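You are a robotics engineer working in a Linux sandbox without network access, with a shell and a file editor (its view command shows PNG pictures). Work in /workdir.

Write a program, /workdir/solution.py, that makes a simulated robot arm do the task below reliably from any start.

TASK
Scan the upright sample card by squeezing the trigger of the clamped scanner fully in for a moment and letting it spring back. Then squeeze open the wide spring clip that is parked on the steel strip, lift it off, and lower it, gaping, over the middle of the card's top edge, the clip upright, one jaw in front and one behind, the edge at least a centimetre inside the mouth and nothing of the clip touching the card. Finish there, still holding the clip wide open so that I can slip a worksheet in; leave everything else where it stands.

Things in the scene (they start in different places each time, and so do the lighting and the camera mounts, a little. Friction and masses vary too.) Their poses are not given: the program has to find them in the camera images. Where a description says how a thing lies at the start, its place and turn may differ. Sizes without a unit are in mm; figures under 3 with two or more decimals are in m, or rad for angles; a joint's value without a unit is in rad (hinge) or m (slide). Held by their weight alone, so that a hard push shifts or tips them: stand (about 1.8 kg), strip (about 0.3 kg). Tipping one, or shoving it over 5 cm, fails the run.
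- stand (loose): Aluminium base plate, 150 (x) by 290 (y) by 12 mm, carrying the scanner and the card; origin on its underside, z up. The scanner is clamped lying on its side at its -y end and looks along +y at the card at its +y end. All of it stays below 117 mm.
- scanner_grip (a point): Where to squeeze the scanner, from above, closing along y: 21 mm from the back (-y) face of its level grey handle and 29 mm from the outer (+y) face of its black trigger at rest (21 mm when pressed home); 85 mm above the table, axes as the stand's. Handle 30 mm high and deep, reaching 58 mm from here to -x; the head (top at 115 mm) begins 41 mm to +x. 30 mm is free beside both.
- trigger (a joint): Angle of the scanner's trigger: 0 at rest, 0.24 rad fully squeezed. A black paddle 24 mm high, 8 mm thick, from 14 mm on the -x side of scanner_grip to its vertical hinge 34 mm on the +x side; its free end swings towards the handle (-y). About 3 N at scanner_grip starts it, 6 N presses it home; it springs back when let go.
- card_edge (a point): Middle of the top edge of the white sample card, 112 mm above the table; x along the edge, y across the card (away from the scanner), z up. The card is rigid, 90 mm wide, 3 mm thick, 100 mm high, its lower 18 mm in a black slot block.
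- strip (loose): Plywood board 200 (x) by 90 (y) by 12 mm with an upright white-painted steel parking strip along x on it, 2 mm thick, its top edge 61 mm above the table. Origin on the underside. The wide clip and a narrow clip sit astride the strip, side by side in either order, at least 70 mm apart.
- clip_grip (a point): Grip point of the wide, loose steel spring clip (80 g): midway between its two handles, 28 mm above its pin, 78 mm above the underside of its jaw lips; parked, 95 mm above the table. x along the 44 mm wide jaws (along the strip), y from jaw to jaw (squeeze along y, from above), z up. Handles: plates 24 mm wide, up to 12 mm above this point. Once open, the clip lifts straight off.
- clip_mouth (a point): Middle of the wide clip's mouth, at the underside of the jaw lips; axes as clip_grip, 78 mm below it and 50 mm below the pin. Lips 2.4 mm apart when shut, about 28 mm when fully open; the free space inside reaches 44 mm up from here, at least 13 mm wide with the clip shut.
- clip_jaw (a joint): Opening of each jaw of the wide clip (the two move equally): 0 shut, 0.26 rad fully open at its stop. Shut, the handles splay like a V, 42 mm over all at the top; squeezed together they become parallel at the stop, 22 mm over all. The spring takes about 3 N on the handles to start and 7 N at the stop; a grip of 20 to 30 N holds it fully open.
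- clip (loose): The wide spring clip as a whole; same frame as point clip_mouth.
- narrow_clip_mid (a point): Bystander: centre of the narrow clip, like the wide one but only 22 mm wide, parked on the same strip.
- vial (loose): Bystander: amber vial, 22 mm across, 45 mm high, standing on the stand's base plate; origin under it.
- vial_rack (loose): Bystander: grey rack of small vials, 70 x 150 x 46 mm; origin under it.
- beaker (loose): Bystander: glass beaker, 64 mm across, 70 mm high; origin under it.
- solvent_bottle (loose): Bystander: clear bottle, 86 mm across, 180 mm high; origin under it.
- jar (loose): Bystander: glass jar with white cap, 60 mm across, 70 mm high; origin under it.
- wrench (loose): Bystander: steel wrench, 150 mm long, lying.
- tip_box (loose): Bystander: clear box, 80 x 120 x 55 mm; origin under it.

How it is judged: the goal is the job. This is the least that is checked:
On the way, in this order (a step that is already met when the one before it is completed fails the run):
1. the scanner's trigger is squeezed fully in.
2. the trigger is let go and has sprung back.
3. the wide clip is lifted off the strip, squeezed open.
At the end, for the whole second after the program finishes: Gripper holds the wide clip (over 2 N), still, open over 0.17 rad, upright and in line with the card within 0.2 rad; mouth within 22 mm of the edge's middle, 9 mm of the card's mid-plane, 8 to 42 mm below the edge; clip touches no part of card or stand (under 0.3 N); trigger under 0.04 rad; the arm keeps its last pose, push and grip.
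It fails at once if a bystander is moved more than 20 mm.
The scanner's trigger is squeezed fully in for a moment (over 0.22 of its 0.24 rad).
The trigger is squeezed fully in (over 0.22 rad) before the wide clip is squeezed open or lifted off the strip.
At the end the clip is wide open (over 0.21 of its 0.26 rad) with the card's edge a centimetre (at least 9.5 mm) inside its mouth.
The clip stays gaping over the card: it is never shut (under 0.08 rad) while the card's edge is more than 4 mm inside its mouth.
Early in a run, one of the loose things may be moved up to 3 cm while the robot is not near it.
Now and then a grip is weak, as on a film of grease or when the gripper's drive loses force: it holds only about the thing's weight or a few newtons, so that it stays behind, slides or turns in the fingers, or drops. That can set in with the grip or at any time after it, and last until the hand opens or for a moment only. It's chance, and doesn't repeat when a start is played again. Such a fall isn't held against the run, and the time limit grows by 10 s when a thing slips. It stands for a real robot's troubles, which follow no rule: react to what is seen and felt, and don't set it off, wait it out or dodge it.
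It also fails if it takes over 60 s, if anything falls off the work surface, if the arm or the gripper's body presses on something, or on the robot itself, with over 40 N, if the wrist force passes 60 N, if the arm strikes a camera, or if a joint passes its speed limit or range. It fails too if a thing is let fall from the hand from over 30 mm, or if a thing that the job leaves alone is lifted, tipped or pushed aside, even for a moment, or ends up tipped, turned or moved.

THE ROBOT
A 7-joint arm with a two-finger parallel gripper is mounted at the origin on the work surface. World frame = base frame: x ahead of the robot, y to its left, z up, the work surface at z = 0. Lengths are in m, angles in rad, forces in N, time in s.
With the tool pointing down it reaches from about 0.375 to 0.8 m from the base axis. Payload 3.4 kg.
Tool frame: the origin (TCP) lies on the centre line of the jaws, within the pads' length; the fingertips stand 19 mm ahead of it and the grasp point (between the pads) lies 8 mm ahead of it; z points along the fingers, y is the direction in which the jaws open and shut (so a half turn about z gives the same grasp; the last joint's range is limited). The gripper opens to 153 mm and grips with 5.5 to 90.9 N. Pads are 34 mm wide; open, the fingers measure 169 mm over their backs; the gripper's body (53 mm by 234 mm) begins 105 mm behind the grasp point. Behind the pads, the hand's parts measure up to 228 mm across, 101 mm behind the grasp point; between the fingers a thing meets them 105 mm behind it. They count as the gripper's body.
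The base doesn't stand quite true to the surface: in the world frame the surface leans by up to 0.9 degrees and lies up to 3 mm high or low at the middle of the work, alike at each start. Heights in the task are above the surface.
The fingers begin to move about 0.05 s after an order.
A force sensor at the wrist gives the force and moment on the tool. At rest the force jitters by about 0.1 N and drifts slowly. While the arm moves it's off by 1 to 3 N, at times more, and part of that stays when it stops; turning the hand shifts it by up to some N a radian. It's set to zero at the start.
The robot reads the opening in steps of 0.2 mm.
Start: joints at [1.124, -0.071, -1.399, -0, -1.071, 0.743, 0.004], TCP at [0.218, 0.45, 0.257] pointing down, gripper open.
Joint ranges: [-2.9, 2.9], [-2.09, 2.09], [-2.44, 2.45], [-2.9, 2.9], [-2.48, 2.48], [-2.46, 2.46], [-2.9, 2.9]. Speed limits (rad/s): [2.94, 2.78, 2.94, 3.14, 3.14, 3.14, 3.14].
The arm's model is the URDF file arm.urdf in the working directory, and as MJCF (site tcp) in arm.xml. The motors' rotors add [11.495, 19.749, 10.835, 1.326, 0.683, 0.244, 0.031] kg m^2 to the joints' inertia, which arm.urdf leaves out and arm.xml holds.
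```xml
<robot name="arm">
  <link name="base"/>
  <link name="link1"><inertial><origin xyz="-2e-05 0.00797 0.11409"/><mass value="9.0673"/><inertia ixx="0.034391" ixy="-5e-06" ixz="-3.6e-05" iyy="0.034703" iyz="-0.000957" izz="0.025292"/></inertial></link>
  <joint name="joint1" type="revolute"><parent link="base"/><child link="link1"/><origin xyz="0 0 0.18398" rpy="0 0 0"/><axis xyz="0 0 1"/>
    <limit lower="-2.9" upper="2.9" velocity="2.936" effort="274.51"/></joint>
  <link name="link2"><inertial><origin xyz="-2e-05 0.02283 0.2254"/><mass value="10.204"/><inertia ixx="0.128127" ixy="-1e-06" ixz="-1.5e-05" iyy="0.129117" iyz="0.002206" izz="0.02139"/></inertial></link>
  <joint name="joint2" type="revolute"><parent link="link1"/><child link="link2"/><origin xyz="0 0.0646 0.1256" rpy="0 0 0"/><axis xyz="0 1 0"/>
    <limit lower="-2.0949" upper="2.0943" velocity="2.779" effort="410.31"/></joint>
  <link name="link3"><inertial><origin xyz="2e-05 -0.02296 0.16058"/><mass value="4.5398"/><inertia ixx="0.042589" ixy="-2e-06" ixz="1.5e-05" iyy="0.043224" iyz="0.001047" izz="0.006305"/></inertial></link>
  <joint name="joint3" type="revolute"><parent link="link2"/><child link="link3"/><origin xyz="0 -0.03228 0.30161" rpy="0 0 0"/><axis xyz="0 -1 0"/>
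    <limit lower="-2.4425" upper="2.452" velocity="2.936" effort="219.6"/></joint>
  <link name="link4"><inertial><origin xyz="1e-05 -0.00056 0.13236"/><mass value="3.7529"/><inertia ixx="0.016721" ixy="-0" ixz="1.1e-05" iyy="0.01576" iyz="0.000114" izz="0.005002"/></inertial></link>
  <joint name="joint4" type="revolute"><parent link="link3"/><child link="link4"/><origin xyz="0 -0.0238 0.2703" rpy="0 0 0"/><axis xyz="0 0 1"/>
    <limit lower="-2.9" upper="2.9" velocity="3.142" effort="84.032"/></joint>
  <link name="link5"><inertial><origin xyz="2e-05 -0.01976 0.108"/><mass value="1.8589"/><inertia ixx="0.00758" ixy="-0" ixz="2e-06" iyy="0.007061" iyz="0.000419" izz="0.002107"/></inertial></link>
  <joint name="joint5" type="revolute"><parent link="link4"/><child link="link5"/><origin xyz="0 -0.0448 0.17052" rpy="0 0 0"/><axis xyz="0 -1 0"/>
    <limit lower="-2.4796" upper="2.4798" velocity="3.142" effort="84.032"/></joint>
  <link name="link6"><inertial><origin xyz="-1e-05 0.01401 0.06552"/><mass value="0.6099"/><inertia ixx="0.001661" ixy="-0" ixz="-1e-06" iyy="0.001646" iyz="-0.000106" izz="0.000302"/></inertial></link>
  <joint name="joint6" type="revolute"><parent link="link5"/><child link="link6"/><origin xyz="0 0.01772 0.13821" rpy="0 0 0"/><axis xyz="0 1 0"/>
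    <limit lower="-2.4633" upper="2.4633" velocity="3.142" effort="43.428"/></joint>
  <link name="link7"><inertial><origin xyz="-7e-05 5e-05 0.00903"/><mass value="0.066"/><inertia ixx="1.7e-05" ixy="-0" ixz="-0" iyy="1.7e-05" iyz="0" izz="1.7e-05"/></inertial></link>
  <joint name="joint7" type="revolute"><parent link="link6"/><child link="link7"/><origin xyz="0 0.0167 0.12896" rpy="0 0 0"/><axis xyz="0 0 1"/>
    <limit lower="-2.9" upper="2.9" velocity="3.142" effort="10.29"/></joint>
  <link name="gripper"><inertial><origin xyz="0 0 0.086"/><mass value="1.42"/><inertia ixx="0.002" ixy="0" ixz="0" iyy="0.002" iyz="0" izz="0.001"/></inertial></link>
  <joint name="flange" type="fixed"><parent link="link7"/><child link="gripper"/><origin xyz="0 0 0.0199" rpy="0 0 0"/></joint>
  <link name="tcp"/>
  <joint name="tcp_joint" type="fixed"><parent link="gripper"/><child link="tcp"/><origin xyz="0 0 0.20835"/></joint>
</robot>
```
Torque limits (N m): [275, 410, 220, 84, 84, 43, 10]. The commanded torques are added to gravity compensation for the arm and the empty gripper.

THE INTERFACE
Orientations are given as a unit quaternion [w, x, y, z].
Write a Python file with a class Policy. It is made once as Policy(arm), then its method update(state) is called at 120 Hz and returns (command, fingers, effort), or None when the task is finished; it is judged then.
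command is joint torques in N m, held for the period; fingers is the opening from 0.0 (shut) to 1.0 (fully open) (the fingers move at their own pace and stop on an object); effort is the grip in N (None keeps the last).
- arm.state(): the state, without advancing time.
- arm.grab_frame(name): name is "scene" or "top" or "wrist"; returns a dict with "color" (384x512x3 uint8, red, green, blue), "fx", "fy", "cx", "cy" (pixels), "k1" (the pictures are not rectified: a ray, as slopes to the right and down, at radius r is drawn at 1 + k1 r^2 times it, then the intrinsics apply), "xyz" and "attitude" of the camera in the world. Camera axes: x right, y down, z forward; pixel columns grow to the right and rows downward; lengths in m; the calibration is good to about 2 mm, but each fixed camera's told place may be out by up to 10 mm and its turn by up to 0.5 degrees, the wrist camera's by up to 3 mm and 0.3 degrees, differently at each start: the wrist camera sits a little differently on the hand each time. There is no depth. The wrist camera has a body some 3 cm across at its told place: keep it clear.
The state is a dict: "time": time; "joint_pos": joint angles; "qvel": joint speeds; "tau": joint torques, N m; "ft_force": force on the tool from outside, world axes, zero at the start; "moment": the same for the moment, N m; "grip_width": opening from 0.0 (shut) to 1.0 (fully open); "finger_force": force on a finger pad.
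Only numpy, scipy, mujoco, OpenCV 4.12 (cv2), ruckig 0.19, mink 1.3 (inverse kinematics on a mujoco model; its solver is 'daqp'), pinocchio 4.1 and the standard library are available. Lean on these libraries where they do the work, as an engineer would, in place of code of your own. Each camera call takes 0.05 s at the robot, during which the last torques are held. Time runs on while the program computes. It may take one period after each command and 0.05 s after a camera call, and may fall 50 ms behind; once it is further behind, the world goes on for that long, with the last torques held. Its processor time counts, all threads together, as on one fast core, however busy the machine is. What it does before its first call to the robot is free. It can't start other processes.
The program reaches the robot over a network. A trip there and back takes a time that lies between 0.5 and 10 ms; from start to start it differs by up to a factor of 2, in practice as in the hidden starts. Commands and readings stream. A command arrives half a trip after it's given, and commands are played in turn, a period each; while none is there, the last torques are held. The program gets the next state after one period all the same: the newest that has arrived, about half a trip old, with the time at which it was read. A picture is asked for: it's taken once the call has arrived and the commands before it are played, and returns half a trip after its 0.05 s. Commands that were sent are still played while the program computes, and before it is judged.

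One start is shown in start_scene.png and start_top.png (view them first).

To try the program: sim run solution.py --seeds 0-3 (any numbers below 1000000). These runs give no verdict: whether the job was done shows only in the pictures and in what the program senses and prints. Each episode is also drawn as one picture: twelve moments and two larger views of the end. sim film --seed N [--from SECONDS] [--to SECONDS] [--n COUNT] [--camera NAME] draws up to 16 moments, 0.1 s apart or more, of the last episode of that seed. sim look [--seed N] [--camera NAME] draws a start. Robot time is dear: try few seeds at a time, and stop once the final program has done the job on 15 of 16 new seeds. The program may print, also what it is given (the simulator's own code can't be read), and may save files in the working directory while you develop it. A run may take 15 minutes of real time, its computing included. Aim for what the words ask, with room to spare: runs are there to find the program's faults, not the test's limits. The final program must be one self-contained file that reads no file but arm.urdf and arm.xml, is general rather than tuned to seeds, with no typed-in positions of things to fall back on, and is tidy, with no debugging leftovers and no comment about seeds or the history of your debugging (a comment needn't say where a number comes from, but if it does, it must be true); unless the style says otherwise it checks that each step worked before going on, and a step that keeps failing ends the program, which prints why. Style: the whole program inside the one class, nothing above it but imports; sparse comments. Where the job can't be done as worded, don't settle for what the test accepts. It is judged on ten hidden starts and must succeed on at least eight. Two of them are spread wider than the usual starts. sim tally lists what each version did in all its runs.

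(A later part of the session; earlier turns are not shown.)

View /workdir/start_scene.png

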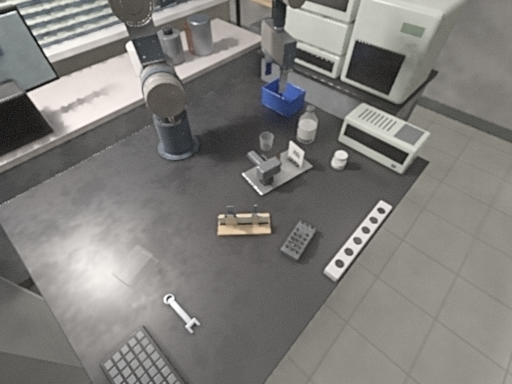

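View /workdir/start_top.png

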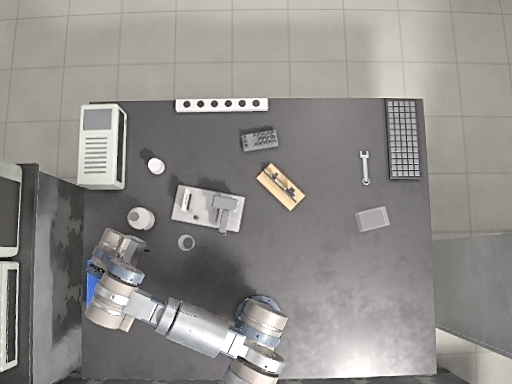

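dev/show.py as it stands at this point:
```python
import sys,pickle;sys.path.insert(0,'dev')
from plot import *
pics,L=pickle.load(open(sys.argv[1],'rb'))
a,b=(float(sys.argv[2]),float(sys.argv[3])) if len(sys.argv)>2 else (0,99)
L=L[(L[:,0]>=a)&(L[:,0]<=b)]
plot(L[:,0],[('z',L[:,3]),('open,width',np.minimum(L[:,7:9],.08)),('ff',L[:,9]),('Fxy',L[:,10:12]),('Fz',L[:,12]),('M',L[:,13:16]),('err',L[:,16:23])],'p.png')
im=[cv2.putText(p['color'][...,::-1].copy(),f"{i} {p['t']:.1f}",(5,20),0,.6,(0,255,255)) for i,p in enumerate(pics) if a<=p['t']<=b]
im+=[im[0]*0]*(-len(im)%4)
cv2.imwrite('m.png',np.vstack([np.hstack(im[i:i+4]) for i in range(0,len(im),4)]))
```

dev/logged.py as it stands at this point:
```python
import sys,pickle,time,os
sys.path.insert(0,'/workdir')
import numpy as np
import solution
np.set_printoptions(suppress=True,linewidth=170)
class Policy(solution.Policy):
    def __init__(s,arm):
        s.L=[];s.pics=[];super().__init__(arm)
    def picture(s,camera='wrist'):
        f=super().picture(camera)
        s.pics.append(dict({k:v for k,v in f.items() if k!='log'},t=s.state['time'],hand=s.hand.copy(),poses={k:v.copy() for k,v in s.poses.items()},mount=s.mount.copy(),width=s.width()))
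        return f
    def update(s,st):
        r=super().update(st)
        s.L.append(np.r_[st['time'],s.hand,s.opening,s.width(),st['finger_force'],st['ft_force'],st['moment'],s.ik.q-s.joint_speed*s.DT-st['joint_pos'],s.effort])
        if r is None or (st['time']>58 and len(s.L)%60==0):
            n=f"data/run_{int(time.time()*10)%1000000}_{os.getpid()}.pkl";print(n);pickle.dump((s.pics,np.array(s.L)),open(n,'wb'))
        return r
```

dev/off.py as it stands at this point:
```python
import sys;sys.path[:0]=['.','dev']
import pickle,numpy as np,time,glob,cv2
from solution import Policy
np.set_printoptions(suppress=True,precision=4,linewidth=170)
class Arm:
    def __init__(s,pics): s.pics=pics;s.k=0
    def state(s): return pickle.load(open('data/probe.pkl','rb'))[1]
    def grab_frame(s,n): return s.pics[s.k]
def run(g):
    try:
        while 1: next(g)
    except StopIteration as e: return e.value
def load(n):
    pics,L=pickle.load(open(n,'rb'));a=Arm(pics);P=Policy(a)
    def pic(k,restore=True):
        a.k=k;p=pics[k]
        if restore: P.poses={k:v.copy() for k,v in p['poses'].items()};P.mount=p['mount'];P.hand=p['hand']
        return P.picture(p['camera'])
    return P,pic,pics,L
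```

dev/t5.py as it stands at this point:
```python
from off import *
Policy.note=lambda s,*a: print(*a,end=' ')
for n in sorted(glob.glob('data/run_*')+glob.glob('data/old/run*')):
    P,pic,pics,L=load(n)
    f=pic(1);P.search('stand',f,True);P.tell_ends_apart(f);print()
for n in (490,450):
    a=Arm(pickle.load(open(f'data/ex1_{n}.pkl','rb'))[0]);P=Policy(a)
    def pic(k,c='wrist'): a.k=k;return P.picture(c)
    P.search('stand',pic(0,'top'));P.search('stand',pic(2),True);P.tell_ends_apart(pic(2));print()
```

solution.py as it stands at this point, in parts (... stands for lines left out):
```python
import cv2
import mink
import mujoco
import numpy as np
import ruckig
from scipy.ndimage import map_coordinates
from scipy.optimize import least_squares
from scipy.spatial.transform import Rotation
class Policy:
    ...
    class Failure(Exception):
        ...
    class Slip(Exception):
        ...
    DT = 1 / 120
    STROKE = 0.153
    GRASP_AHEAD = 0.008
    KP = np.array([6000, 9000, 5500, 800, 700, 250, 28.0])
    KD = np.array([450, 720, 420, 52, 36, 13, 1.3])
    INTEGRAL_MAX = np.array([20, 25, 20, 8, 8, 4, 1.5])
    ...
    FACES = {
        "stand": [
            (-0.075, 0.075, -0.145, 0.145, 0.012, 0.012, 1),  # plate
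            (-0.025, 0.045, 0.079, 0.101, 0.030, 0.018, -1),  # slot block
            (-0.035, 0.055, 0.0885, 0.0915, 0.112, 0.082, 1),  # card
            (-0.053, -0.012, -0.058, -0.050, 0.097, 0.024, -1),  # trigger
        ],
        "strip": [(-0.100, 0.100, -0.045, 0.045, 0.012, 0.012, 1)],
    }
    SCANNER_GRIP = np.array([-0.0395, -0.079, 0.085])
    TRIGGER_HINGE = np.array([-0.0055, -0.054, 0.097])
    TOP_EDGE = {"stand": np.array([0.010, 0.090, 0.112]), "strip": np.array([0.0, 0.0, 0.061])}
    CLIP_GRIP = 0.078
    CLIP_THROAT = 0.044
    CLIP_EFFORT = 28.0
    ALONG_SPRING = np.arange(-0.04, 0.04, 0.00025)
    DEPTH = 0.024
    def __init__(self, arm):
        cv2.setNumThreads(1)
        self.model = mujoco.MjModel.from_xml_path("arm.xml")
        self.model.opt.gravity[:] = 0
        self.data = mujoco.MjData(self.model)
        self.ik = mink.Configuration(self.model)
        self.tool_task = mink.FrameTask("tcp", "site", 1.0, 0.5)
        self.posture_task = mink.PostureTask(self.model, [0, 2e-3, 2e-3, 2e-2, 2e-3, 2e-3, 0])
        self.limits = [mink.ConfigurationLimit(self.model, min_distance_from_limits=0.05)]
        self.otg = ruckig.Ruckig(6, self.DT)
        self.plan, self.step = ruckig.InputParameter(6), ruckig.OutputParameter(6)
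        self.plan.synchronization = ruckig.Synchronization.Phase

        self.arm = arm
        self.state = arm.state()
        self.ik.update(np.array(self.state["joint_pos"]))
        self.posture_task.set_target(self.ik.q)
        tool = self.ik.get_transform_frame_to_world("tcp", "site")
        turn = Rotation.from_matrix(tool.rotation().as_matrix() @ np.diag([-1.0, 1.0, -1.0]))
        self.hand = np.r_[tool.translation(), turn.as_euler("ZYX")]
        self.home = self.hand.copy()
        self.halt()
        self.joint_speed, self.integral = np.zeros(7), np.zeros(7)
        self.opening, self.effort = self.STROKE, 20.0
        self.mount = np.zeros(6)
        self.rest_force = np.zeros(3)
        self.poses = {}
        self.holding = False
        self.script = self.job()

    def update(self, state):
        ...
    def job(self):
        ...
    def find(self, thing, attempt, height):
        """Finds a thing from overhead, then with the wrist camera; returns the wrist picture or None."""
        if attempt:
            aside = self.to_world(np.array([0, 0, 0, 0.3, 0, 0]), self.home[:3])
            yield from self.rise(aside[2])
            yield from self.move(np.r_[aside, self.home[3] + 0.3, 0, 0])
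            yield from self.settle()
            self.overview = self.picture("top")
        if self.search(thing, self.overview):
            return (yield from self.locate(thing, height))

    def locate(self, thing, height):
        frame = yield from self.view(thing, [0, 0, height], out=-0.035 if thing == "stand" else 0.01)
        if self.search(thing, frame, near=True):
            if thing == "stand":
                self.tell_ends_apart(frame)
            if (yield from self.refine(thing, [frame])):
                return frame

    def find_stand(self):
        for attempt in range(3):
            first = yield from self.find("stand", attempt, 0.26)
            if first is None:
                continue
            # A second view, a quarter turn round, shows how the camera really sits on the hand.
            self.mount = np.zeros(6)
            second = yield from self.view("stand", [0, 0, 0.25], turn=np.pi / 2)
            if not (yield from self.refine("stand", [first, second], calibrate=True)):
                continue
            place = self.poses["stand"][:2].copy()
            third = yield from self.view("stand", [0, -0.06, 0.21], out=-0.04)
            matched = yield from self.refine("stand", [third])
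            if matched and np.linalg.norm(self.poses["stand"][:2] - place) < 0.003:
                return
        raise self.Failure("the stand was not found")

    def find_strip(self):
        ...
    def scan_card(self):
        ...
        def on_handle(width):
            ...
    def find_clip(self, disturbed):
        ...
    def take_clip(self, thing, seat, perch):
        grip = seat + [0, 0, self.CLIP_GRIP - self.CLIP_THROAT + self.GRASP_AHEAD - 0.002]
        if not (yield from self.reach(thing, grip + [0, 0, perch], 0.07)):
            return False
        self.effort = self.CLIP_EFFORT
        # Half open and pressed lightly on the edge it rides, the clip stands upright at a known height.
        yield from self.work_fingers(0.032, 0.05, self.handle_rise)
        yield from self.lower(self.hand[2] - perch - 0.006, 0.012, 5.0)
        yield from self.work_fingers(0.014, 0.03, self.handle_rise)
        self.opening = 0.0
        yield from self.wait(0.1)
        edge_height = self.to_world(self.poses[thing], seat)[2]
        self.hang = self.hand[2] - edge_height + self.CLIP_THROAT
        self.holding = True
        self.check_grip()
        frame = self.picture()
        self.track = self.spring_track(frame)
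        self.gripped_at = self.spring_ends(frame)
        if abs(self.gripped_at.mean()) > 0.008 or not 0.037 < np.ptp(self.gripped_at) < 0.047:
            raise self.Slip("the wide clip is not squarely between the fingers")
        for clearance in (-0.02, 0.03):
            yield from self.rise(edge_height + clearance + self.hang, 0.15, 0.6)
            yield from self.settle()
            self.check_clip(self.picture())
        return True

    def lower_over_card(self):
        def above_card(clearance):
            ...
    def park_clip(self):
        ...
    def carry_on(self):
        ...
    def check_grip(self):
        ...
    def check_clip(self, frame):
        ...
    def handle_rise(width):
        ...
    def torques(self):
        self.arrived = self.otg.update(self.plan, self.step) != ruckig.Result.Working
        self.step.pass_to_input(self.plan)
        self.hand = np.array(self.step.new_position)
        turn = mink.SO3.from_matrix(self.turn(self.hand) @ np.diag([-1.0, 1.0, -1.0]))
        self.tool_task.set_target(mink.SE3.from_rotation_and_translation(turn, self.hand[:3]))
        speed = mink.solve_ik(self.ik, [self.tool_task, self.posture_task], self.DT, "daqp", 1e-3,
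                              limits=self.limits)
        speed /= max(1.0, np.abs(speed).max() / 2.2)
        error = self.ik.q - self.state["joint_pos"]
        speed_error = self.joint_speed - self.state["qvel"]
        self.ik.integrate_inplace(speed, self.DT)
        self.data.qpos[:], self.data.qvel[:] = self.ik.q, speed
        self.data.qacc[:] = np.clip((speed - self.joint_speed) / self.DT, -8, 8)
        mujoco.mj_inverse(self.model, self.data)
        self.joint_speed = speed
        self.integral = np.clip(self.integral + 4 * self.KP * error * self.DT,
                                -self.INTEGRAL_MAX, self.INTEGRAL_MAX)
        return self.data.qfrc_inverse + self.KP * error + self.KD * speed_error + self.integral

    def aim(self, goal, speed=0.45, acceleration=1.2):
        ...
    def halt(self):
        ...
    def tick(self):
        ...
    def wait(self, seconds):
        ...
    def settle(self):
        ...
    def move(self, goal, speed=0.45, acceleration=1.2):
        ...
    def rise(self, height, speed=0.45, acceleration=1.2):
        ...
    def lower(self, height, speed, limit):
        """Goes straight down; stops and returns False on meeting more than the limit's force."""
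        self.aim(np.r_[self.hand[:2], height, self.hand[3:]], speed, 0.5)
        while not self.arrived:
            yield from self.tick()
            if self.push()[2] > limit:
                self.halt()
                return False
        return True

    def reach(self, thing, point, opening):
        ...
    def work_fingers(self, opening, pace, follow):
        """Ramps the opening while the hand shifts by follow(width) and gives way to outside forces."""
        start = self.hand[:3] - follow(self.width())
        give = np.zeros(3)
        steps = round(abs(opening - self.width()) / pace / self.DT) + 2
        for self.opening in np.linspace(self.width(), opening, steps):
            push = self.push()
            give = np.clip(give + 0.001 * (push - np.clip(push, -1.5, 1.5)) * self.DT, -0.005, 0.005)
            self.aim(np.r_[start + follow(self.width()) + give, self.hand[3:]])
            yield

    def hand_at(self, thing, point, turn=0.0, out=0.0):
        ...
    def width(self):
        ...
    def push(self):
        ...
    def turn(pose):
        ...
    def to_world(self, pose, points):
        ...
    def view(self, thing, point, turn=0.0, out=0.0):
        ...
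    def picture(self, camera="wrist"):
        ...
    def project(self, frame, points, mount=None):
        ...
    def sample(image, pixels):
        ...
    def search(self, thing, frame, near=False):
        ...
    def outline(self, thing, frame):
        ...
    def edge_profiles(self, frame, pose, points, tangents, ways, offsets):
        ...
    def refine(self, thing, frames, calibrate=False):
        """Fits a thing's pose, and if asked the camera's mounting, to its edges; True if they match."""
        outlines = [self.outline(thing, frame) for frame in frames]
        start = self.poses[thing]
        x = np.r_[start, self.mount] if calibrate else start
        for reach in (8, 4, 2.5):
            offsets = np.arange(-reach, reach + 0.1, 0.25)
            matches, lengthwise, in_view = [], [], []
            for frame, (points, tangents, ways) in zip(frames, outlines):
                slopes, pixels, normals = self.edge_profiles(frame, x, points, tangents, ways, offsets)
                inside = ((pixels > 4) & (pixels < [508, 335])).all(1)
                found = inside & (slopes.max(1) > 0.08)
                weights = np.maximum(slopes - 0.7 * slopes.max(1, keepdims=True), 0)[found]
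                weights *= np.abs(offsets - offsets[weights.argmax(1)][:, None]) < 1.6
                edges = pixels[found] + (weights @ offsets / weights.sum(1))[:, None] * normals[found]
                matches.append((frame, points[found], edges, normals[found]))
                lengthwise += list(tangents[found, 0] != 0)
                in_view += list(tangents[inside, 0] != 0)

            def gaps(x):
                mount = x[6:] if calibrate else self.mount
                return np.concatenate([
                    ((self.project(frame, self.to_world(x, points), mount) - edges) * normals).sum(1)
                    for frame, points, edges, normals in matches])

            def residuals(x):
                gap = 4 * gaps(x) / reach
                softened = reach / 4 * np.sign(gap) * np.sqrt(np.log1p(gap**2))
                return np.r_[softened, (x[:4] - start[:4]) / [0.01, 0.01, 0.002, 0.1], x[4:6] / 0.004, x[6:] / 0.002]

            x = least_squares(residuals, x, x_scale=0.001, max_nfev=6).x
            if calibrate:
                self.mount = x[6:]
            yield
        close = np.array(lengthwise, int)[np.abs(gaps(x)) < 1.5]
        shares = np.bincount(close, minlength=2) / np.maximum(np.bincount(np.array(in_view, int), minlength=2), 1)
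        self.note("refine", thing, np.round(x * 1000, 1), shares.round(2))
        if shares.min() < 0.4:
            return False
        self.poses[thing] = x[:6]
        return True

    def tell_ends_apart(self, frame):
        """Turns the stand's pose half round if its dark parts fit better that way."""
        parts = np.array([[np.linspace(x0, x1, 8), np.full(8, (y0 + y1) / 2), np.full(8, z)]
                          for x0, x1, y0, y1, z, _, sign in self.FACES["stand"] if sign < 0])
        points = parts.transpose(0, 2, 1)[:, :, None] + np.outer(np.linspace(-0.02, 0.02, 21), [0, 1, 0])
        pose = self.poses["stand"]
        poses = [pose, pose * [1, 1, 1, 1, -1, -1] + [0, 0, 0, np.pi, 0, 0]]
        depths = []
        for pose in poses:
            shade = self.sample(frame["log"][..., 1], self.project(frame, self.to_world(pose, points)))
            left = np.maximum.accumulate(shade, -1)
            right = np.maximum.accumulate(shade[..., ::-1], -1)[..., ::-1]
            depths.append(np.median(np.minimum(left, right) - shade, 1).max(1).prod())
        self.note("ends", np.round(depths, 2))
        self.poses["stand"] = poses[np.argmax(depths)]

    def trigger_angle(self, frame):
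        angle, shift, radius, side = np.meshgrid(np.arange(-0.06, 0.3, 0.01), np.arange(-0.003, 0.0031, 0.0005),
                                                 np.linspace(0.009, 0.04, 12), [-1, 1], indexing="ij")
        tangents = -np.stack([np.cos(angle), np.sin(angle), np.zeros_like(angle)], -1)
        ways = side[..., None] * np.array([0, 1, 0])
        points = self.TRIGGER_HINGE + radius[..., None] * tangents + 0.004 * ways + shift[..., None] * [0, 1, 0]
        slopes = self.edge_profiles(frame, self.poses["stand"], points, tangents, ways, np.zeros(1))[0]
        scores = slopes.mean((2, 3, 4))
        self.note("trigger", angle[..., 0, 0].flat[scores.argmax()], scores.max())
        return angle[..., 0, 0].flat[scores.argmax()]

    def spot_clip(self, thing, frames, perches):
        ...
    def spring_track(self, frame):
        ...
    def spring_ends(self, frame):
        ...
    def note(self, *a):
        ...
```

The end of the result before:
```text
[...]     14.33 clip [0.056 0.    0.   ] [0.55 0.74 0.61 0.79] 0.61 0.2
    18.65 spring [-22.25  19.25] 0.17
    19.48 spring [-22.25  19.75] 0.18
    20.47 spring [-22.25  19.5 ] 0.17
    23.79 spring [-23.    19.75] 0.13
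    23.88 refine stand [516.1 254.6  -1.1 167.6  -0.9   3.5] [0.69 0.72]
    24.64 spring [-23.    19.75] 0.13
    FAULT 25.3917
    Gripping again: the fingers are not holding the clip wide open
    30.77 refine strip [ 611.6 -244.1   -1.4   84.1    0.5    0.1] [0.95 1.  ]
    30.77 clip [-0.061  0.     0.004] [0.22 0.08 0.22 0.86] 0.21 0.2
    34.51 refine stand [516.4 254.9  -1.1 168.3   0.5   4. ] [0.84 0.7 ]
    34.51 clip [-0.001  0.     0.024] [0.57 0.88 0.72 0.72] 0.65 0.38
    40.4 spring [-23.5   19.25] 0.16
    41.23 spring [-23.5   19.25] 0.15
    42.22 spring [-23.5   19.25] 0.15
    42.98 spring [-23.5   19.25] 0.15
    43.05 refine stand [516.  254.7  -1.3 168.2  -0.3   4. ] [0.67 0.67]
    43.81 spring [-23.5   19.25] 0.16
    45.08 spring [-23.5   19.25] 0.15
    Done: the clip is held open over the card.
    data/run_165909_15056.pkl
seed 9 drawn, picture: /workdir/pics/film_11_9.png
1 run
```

```bash
cd /workdir; python dev/show.py data/run_164609* 5 45; cp p.png p2.png; python dev/show.py data/run_165909* 24 46
```

View /workdir/p2.png

View /workdir/m.png

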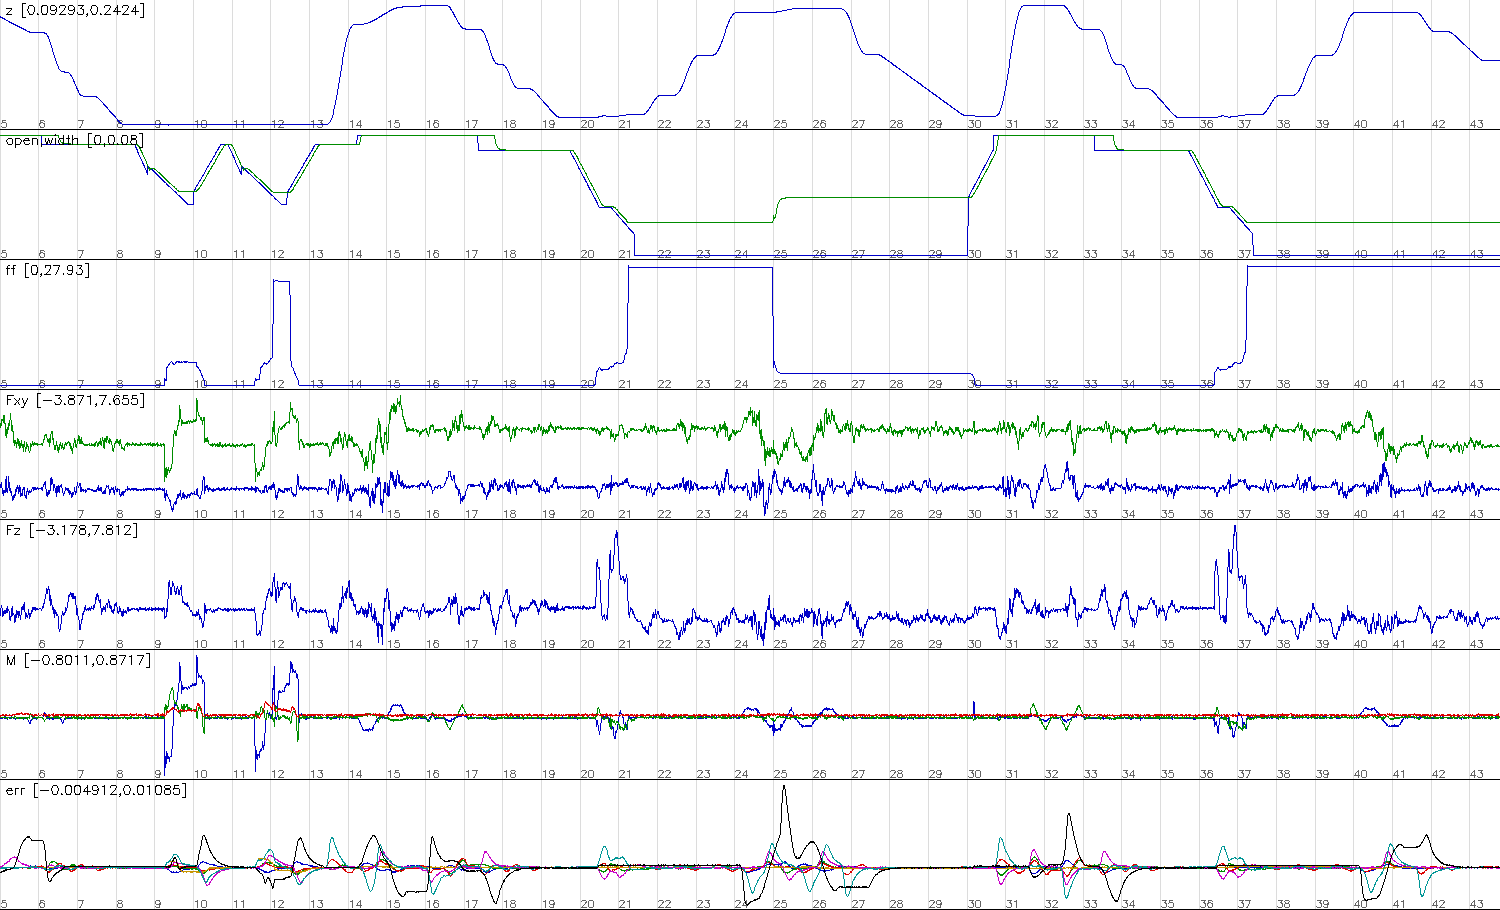

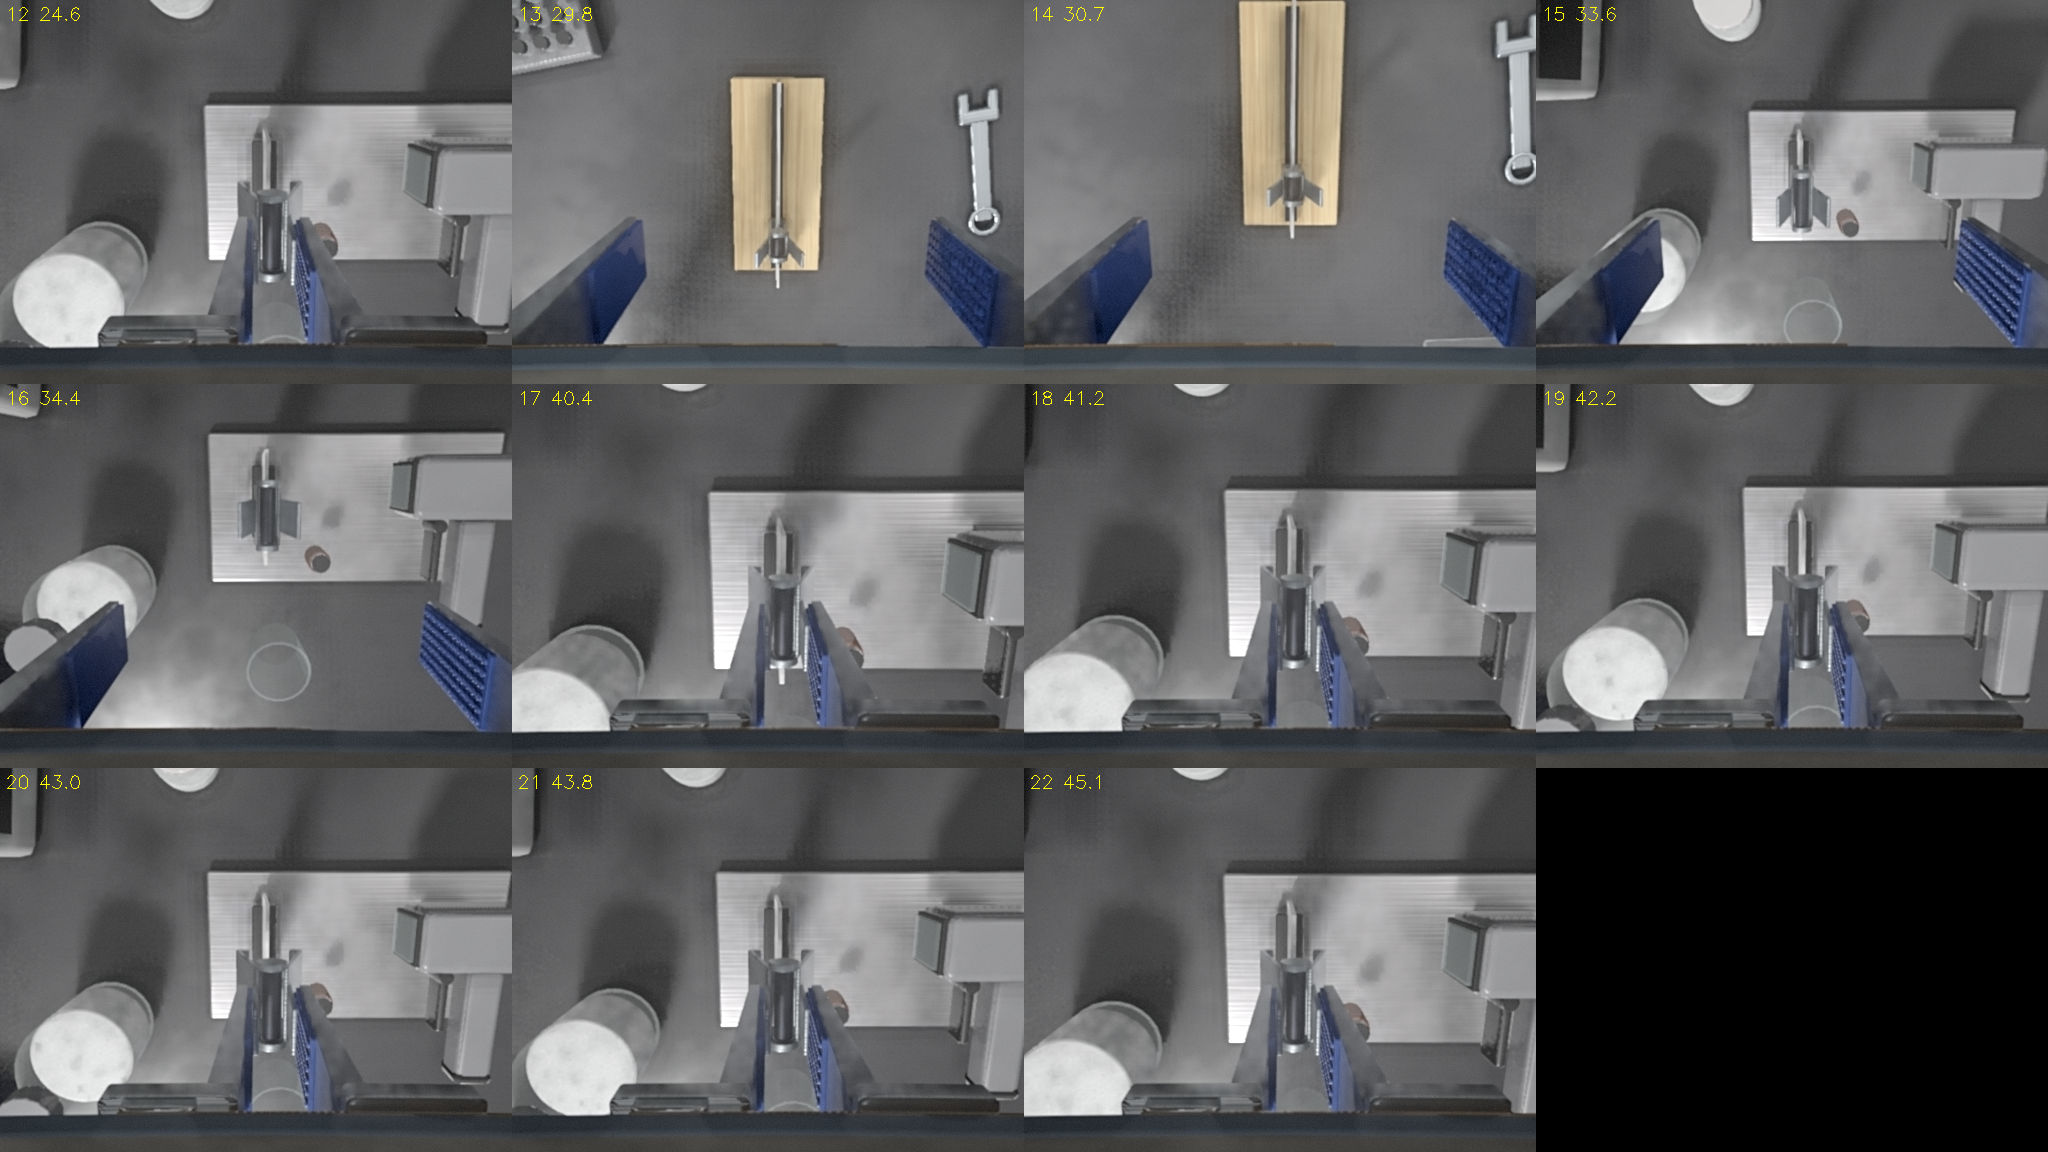

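```bash
cd /workdir; python - <<'E'
exec(open('dev/ed.py').read())
between("        if attempt:\n","        if self.search(thing, self.overview)",'''        if attempt:
            swing = np.array([0, 0, 0, 0.3, 0, 0])
            yield from self.rise(self.home[2])
            yield from self.move(self.home)
            yield from self.move(np.r_[self.to_world(swing, self.home[:3]), self.home[3:]] + swing)
            yield from self.settle()
            self.overview = self.picture("top")
            yield from self.move(self.home)
''')
save()
E
mv data/run_* data/old; sim run dev/logged.py --seeds 100-111 > b1.txt; grep -v 'search\|refine\|spring\|drawn\|printed' b1.txt
```

```text
seed 100: ran (26.96 s)
  peaks (forces smoothed over 0.04 s; joint_speed as a share of its limit): {'wrist_N': 7.54, 'joint_speed': 0.46}
    2.13 ends [0.22 0.12]
    10.97 trigger -0.009999999999999988 0.29389307
    15.08 clip [-0.056  0.     0.   ] [0.46 0.86 0.65 0.8 ] 0.58 0.14
    Done: the clip is held open over the card.
    data/run_167185_16798.pkl
seed 101: ran (27.06 s)
  peaks (forces smoothed over 0.04 s; joint_speed as a share of its limit): {'wrist_N': 4.54, 'joint_speed': 0.44}
    1.57 ends [0.67 0.  ]
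    10.4 trigger 1.3877787807814457e-17 0.4358565
    14.32 clip [0.038 0.    0.   ] [0.56 0.95 0.65 0.68] 0.64 0.22
    Done: the clip is held open over the card.
    data/run_167179_16800.pkl
seed 102: ran (26.97 s)
  peaks (forces smoothed over 0.04 s; joint_speed as a share of its limit): {'wrist_N': 7.52, 'joint_speed': 0.47}
    2.04 ends [0.5 0. ]
    10.87 trigger 1.3877787807814457e-17 0.5018902
    14.92 clip [0.049 0.    0.   ] [0.61 0.75 0.74 0.86] 0.67 0.31
    Done: the clip is held open over the card.
    data/run_167188_16797.pkl
seed 103: stopped at 8.02 s: the program stopped with an error, or used up its computing time (8.02 s)
  peaks (forces smoothed over 0.04 s; joint_speed as a share of its limit): {'wrist_N': 2.18, 'joint_speed': 0.46}
    Traceback (most recent call last):
      File "/workdir/dev/logged.py", line 14, in update
        r=super().update(st)
      File "/workdir/solution.py", line 91, in update
        return self.torques(), self.opening / self.STROKE, self.effort
               ~~~~~~~~~~~~^^
      File "/workdir/solution.py", line 303, in torques
        self.arrived = self.otg.update(self.plan, self.step) != ruckig.Result.Working
                       ~~~~~~~~~~~~~~~^^^^^^^^^^^^^^^^^^^^^^
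    ruckig.RuckigError: 
    [ruckig] error in step 2 in dof: 3 for t sync: 0.000000 input: 
    inp.synchronization = Synchronization.Phase
    inp.current_position = [0.4783237356418492, -0.02886499068696851, 0.09351660643680164, 0.2166342634666529, -9.667469371329073e-20, 2.416867342832268e-20]
    inp.current_velocity = [-1.734723475976807e-18, 2.775557561562891e-17, 0, 2.220446049250313e-16, -5.421010862427522e-20, 1.355252715606881e-20]
    inp.current_acceleration = [0, 0, 0, 0, 0, 0]
    inp.target_position = [0.4783237356418492, -0.02886499068696851, 0.09351660643680164, 0.2166342634666529, -9.667469371329073e-20, 2.416867342832268e-20]
    inp.target_velocity = [0, 0, 0, 0, 0, 0]
    inp.target_acceleration = [0, 0, 0, 0, 0, 0]
    inp.max_velocity = [0.45, 0.45, 0.45, 1.35, 0.9, 0.9]
    inp.max_acceleration = [1.2, 1.2, 1.2, 3.6, 2.4, 2.4]
    inp.max_jerk = [7.199999999999999, 7.199999999999999, 7.199999999999999, 21.6, 14.4, 14.4]
    inp.max_position = [inf, inf, inf, inf, inf, inf]
    inp.min_position = [-inf, -inf, -inf, -inf, -inf, -inf]
    
    1.62 ends [0.21 0.  ]
seed 104: ran (26.65 s, 0.05 s of it while the program computed)
  peaks (forces smoothed over 0.04 s; joint_speed as a share of its limit): {'wrist_N': 6.71, 'joint_speed': 0.43}
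    1.95 ends [0.37 0.06]
    10.78 trigger 0.010000000000000009 0.4287231
    14.97 clip [-0.04  0.    0.  ] [0.61 0.78 0.68 0.66] 0.65 0.17
    Done: the clip is held open over the card.
    data/run_167423_17502.pkl
seed 105: stopped at 8.37 s: the program stopped with an error, or used up its computing time (8.37 s)
  peaks (forces smoothed over 0.04 s; joint_speed as a share of its limit): {'wrist_N': 2.16, 'joint_speed': 0.45}
    Traceback (most recent call last):
      File "/workdir/dev/logged.py", line 14, in update
        r=super().update(st)
      File "/workdir/solution.py", line 91, in update
        return self.torques(), self.opening / self.STROKE, self.effort
               ~~~~~~~~~~~~^^
      File "/workdir/solution.py", line 303, in torques
        self.arrived = self.otg.update(self.plan, self.step) != ruckig.Result.Working
                       ~~~~~~~~~~~~~~~^^^^^^^^^^^^^^^^^^^^^^
    ruckig.RuckigError: 
    [ruckig] error in step 2 in dof: 3 for t sync: 0.000000 input: 
    inp.synchronization = Synchronization.Phase
    inp.current_position = [0.5704073139172078, -0.2154537120900139, 0.08938276954905901, 0.00823095291098625, -9.667469371329073e-20, -6.042168357080671e-21]
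    inp.current_velocity = [1.387778780781446e-17, 2.775557561562891e-17, 0, 2.220446049250313e-16, -5.421010862427522e-20, -3.388131789017201e-21]
    inp.current_acceleration = [0, 0, 0, 0, 0, 0]
    inp.target_position = [0.5704073139172078, -0.2154537120900139, 0.08938276954905901, 0.00823095291098625, -9.667469371329073e-20, -6.042168357080671e-21]
    inp.target_velocity = [0, 0, 0, 0, 0, 0]
    inp.target_acceleration = [0, 0, 0, 0, 0, 0]
    inp.max_velocity = [0.45, 0.45, 0.45, 1.35, 0.9, 0.9]
    inp.max_acceleration = [1.2, 1.2, 1.2, 3.6, 2.4, 2.4]
    inp.max_jerk = [7.199999999999999, 7.199999999999999, 7.199999999999999, 21.6, 14.4, 14.4]
    inp.max_position = [inf, inf, inf, inf, inf, inf]
    inp.min_position = [-inf, -inf, -inf, -inf, -inf, -inf]
    
    2.03 ends [0.66 0.  ]
seed 106: ran (27.2 s)
  peaks (forces smoothed over 0.04 s; joint_speed as a share of its limit): {'wrist_N': 7.92, 'joint_speed': 0.43}
    1.62 ends [0.39 0.01]
    10.43 trigger 0.010000000000000009 0.29212317
    14.44 clip [0.041 0.    0.   ] [0.63 0.74 0.64 0.59] 0.62 0.18
    Done: the clip is held open over the card.
    data/run_167821_19143.pkl
seed 107: stopped at 8.61 s: the program stopped with an error, or used up its computing time (8.61 s)
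  peaks (forces smoothed over 0.04 s; joint_speed as a share of its limit): {'wrist_N': 1.94, 'joint_speed': 0.46}
    Traceback (most recent call last):
      File "/workdir/dev/logged.py", line 14, in update
        r=super().update(st)
      File "/workdir/solution.py", line 91, in update
        return self.torques(), self.opening / self.STROKE, self.effort
               ~~~~~~~~~~~~^^
      File "/workdir/solution.py", line 303, in torques
        self.arrived = self.otg.update(self.plan, self.step) != ruckig.Result.Working
                       ~~~~~~~~~~~~~~~^^^^^^^^^^^^^^^^^^^^^^
    ruckig.RuckigError: 
    [ruckig] error in step 2 in dof: 3 for t sync: 0.000000 input: 
    inp.synchronization = Synchronization.Phase
    inp.current_position = [0.4759105537422162, -0.2624515241333349, 0.08911237722879302, 0.1460535441226369, -9.667469371329073e-20, -6.042168357080671e-21]
    inp.current_velocity = [-1.387778780781446e-17, 2.775557561562891e-17, 0, 2.220446049250313e-16, -5.421010862427522e-20, -3.388131789017201e-21]
    inp.current_acceleration = [0, 0, 0, 0, 0, 0]
    inp.target_position = [0.4759105537422162, -0.2624515241333349, 0.08911237722879302, 0.1460535441226369, -9.667469371329073e-20, -6.042168357080671e-21]
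    inp.target_velocity = [0, 0, 0, 0, 0, 0]
    inp.target_acceleration = [0, 0, 0, 0, 0, 0]
    inp.max_velocity = [0.45, 0.45, 0.45, 1.35, 0.9, 0.9]
    inp.max_acceleration = [1.2, 1.2, 1.2, 3.6, 2.4, 2.4]
    inp.max_jerk = [7.199999999999999, 7.199999999999999, 7.199999999999999, 21.6, 14.4, 14.4]
    inp.max_position = [inf, inf, inf, inf, inf, inf]
    inp.min_position = [-inf, -inf, -inf, -inf, -inf, -inf]
    
    2.21 ends [0.48 0.17]
seed 108: stopped at 8.54 s: the program stopped with an error, or used up its computing time (8.54 s)
  peaks (forces smoothed over 0.04 s; joint_speed as a share of its limit): {'wrist_N': 2.17, 'joint_speed': 0.45}
    Traceback (most recent call last):
      File "/workdir/dev/logged.py", line 14, in update
        r=super().update(st)
      File "/workdir/solution.py", line 91, in update
        return self.torques(), self.opening / self.STROKE, self.effort
               ~~~~~~~~~~~~^^
      File "/workdir/solution.py", line 303, in torques
        self.arrived = self.otg.update(self.plan, self.step) != ruckig.Result.Working
                       ~~~~~~~~~~~~~~~^^^^^^^^^^^^^^^^^^^^^^
    ruckig.RuckigError: 
    [ruckig] error in step 2 in dof: 3 for t sync: 0.000000 input: 
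    inp.synchronization = Synchronization.Phase
    inp.current_position = [0.6308856682005901, -0.2512982340527248, 0.08796099403265097, -0.09324636224086374, -1.450120405699361e-19, -8.352389719038111e-53]
    inp.current_velocity = [1.387778780781446e-17, 2.775557561562891e-17, 0, 2.220446049250313e-16, -8.131516293641283e-20, 0]
    inp.current_acceleration = [0, 0, 0, 0, 0, 0]
    inp.target_position = [0.6308856682005901, -0.2512982340527248, 0.08796099403265097, -0.09324636224086374, -1.450120405699361e-19, -8.352389719038111e-53]
    inp.target_velocity = [0, 0, 0, 0, 0, 0]
    inp.target_acceleration = [0, 0, 0, 0, 0, 0]
    inp.max_velocity = [0.45, 0.45, 0.45, 1.35, 0.9, 0.9]
    inp.max_acceleration = [1.2, 1.2, 1.2, 3.6, 2.4, 2.4]
    inp.max_jerk = [7.199999999999999, 7.199999999999999, 7.199999999999999, 21.6, 14.4, 14.4]
    inp.max_position = [inf, inf, inf, inf, inf, inf]
    inp.min_position = [-inf, -inf, -inf, -inf, -inf, -inf]
    
    2.17 ends [0.49 0.03]
seed 109: ran (27.58 s)
  peaks (forces smoothed over 0.04 s; joint_speed as a share of its limit): {'wrist_N': 8.51, 'joint_speed': 0.44}
    1.67 ends [0.63 0.  ]
    10.48 trigger -0.01999999999999999 0.42266497
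    14.72 clip [-0.036  0.     0.   ] [0.53 0.95 0.58 0.91] 0.64 0.16
    Done: the clip is held open over the card.
    data/run_168029_19974.pkl
seed 110: ran (27.17 s)
  peaks (forces smoothed over 0.04 s; joint_speed as a share of its limit): {'wrist_N': 6.57, 'joint_speed': 0.46}
    1.57 ends [0.42 0.08]
    10.37 trigger -0.01999999999999999 0.3319845
    14.44 clip [-0.049  0.     0.   ] [0.61 0.98 0.67 0.83] 0.69 0.18
    Done: the clip is held open over the card.
    data/run_168002_19977.pkl
seed 111: stopped at 8.47 s: the program stopped with an error, or used up its computing time (8.47 s)
  peaks (forces smoothed over 0.04 s; joint_speed as a share of its limit): {'wrist_N': 1.91, 'joint_speed': 0.47}
    Traceback (most recent call last):
      File "/workdir/dev/logged.py", line 14, in update
        r=super().update(st)
      File "/workdir/solution.py", line 91, in update
        return self.torques(), self.opening / self.STROKE, self.effort
               ~~~~~~~~~~~~^^
      File "/workdir/solution.py", line 303, in torques
        self.arrived = self.otg.update(self.plan, self.step) != ruckig.Result.Working
                       ~~~~~~~~~~~~~~~^^^^^^^^^^^^^^^^^^^^^^
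    ruckig.RuckigError: 
    [ruckig] error in step 2 in dof: 3 for t sync: 0.000000 input: 
    inp.synchronization = Synchronization.Phase
    inp.current_position = [0.4220216214953442, -0.2042533702409602, 0.09350542844357783, 0.0982837867417698, -9.667469371329065e-20, 3.02108417854034e-21]
    inp.current_velocity = [0, 2.081668171172169e-17, 0, 2.220446049250313e-16, -5.421010862427517e-20, 1.694065894508603e-21]
    inp.current_acceleration = [0, 0, 0, 0, 0, 0]
    inp.target_position = [0.4220216214953442, -0.2042533702409602, 0.09350542844357783, 0.0982837867417698, -9.667469371329065e-20, 3.02108417854034e-21]
    inp.target_velocity = [0, 0, 0, 0, 0, 0]
    inp.target_acceleration = [0, 0, 0, 0, 0, 0]
    inp.max_velocity = [0.45, 0.45, 0.45, 1.35, 0.9, 0.9]
    inp.max_acceleration = [1.2, 1.2, 1.2, 3.6, 2.4, 2.4]
    inp.max_jerk = [7.199999999999999, 7.199999999999999, 7.199999999999999, 21.6, 14.4, 14.4]
    inp.max_position = [inf, inf, inf, inf, inf, inf]
    inp.min_position = [-inf, -inf, -inf, -inf, -inf, -inf]
    
    2.08 ends [0.28 0.04]
12 run
```

```bash
cd /workdir; python - <<'E'
exec(open('dev/ed.py').read())
between("        self.arrived = self.otg.update","        turn = mink.SO3",'''        if not self.arrived:
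            self.advance()
''')
between("    def aim(","    def tick",'''    def advance(self):
        try:
            result = self.otg.update(self.plan, self.step)
        except ruckig.RuckigError:
            # Synchronising the axes can fail numerically when there is next to no way to go.
            self.plan.synchronization = ruckig.Synchronization.No
            result = self.otg.update(self.plan, self.step)
        self.step.pass_to_input(self.plan)
        self.hand = np.array(self.step.new_position)
        if result != ruckig.Result.Working:
            self.stand_at(np.array(self.plan.target_position))

    def aim(self, goal, speed=0.45, acceleration=1.2):
        scale = np.array([1, 1, 1, 3.0, 2, 2])
        self.plan.synchronization = ruckig.Synchronization.Phase
        self.plan.target_position = np.where(np.abs(goal - self.hand) < 1e-6, self.hand, goal)
        self.plan.max_velocity = speed * scale
        self.plan.max_acceleration = acceleration * scale
        self.plan.max_jerk = 6 * acceleration * scale
        self.arrived = False

    def stand_at(self, pose):
        self.plan.current_position = self.hand = pose
        self.plan.current_velocity = self.plan.current_acceleration = np.zeros(6)
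        self.arrived = True

''')
rep("        self.plan.synchronization = ruckig.Synchronization.Phase\n\n","\n")
rep('''        self.hand = np.r_[tool.translation(), turn.as_euler("ZYX")]
        self.home = self.hand.copy()
        self.halt()
''','''        self.home = np.r_[tool.translation(), turn.as_euler("ZYX")]
        self.stand_at(self.home)
''')
rep("self.halt()","self.stand_at(self.hand)")
rep('''            self.aim(np.r_[start + follow(self.width()) + give, self.hand[3:]])
''','''            goal = np.r_[start + follow(self.width()) + give, self.hand[3:]]
            self.stand_at(self.hand + 0.25 * (goal - self.hand))
''')
# choose the stand's end by the edge fit itself
between("    def tell_ends_apart","    def trigger_angle","")
between("        if self.search(thing, frame, near=True):\n            if thing ==","    def find_stand",'''        if not self.search(thing, frame, near=True):
            return None
        fits = []
        for half_turn in (0, np.pi) if thing == "stand" else (0,):
            self.poses[thing] = self.poses[thing] + [0, 0, 0, half_turn, 0, 0]
            fits.append(((yield from self.refine(thing, [frame])), self.poses[thing]))
        match, self.poses[thing] = max(fits, key=lambda fit: fit[0])
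        return frame if match else None

''')
rep('''            return False
        self.poses[thing] = x[:6]
        return True
''','''            return 0.0
        self.poses[thing] = x[:6]
        return shares.sum()
''')
rep("to its edges; True if they match.","to its edges; returns the match, 0 if poor.")
save()
E
cat > dev/t5.py <<'E'
from off import *
Policy.note=lambda s,*a: print(a[-1] if a[0]=='refine' else '',end=' ')
for n in sorted(glob.glob('data/run_*')+glob.glob('data/old/run*')):
    P,pic,pics,L=load(n)
    f=pic(1)
    def view(*a,**k):
        yield
        return f
    P.view=view;run(P.locate('stand',.26));print(P.poses['stand'][3].round(2))
# planner fuzz
rng=np.random.default_rng(0);fb=0
for i in range(30000):
    g=P.hand+rng.normal(size=6)*10.**rng.integers(-17,0,6)*(rng.random(6)<.6)
    P.aim(g,rng.choice([.012,.05,.45]),rng.choice([.5,1.2]))
    for k in range(rng.integers(1,60)):
        if not P.arrived: P.advance()
    import ruckig;fb+=P.plan.synchronization==ruckig.Synchronization.No
print('fuzz ok',fb)
E
python dev/t5.py
```

```text
 [0.77 0.77] [0.81 0.41] -0.25
 [0.78 0.77] [0.74 0.41] 0.05
 [0.81 0.81] [0.74 0.41] -0.13
 [0.82 0.62] [0.76 0.41] -0.25
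 [0.81 0.8 ] [0.81 0.41] -0.16
 [0.82 0.74] [0.82 0.41] -0.07
 [0.81 0.71] [0.82 0.41] 0.17
 [0.81 0.81] [0.82 0.39] 0.17
 [0.8  0.78] [0.79 0.39] 0.06
 [0.81 0.72] [0.81 0.41] -0.28
 [0.8  0.75] [0.81 0.39] -0.12
 [0.82 0.68] [0.74 0.39] -0.23
 [0.8  0.62] [0.79 0.41] -0.02
 [0.81 0.75] [0.74 0.41] 0.0
 [0.8  0.71] [0.72 0.41] -0.1
fuzz ok 0
```

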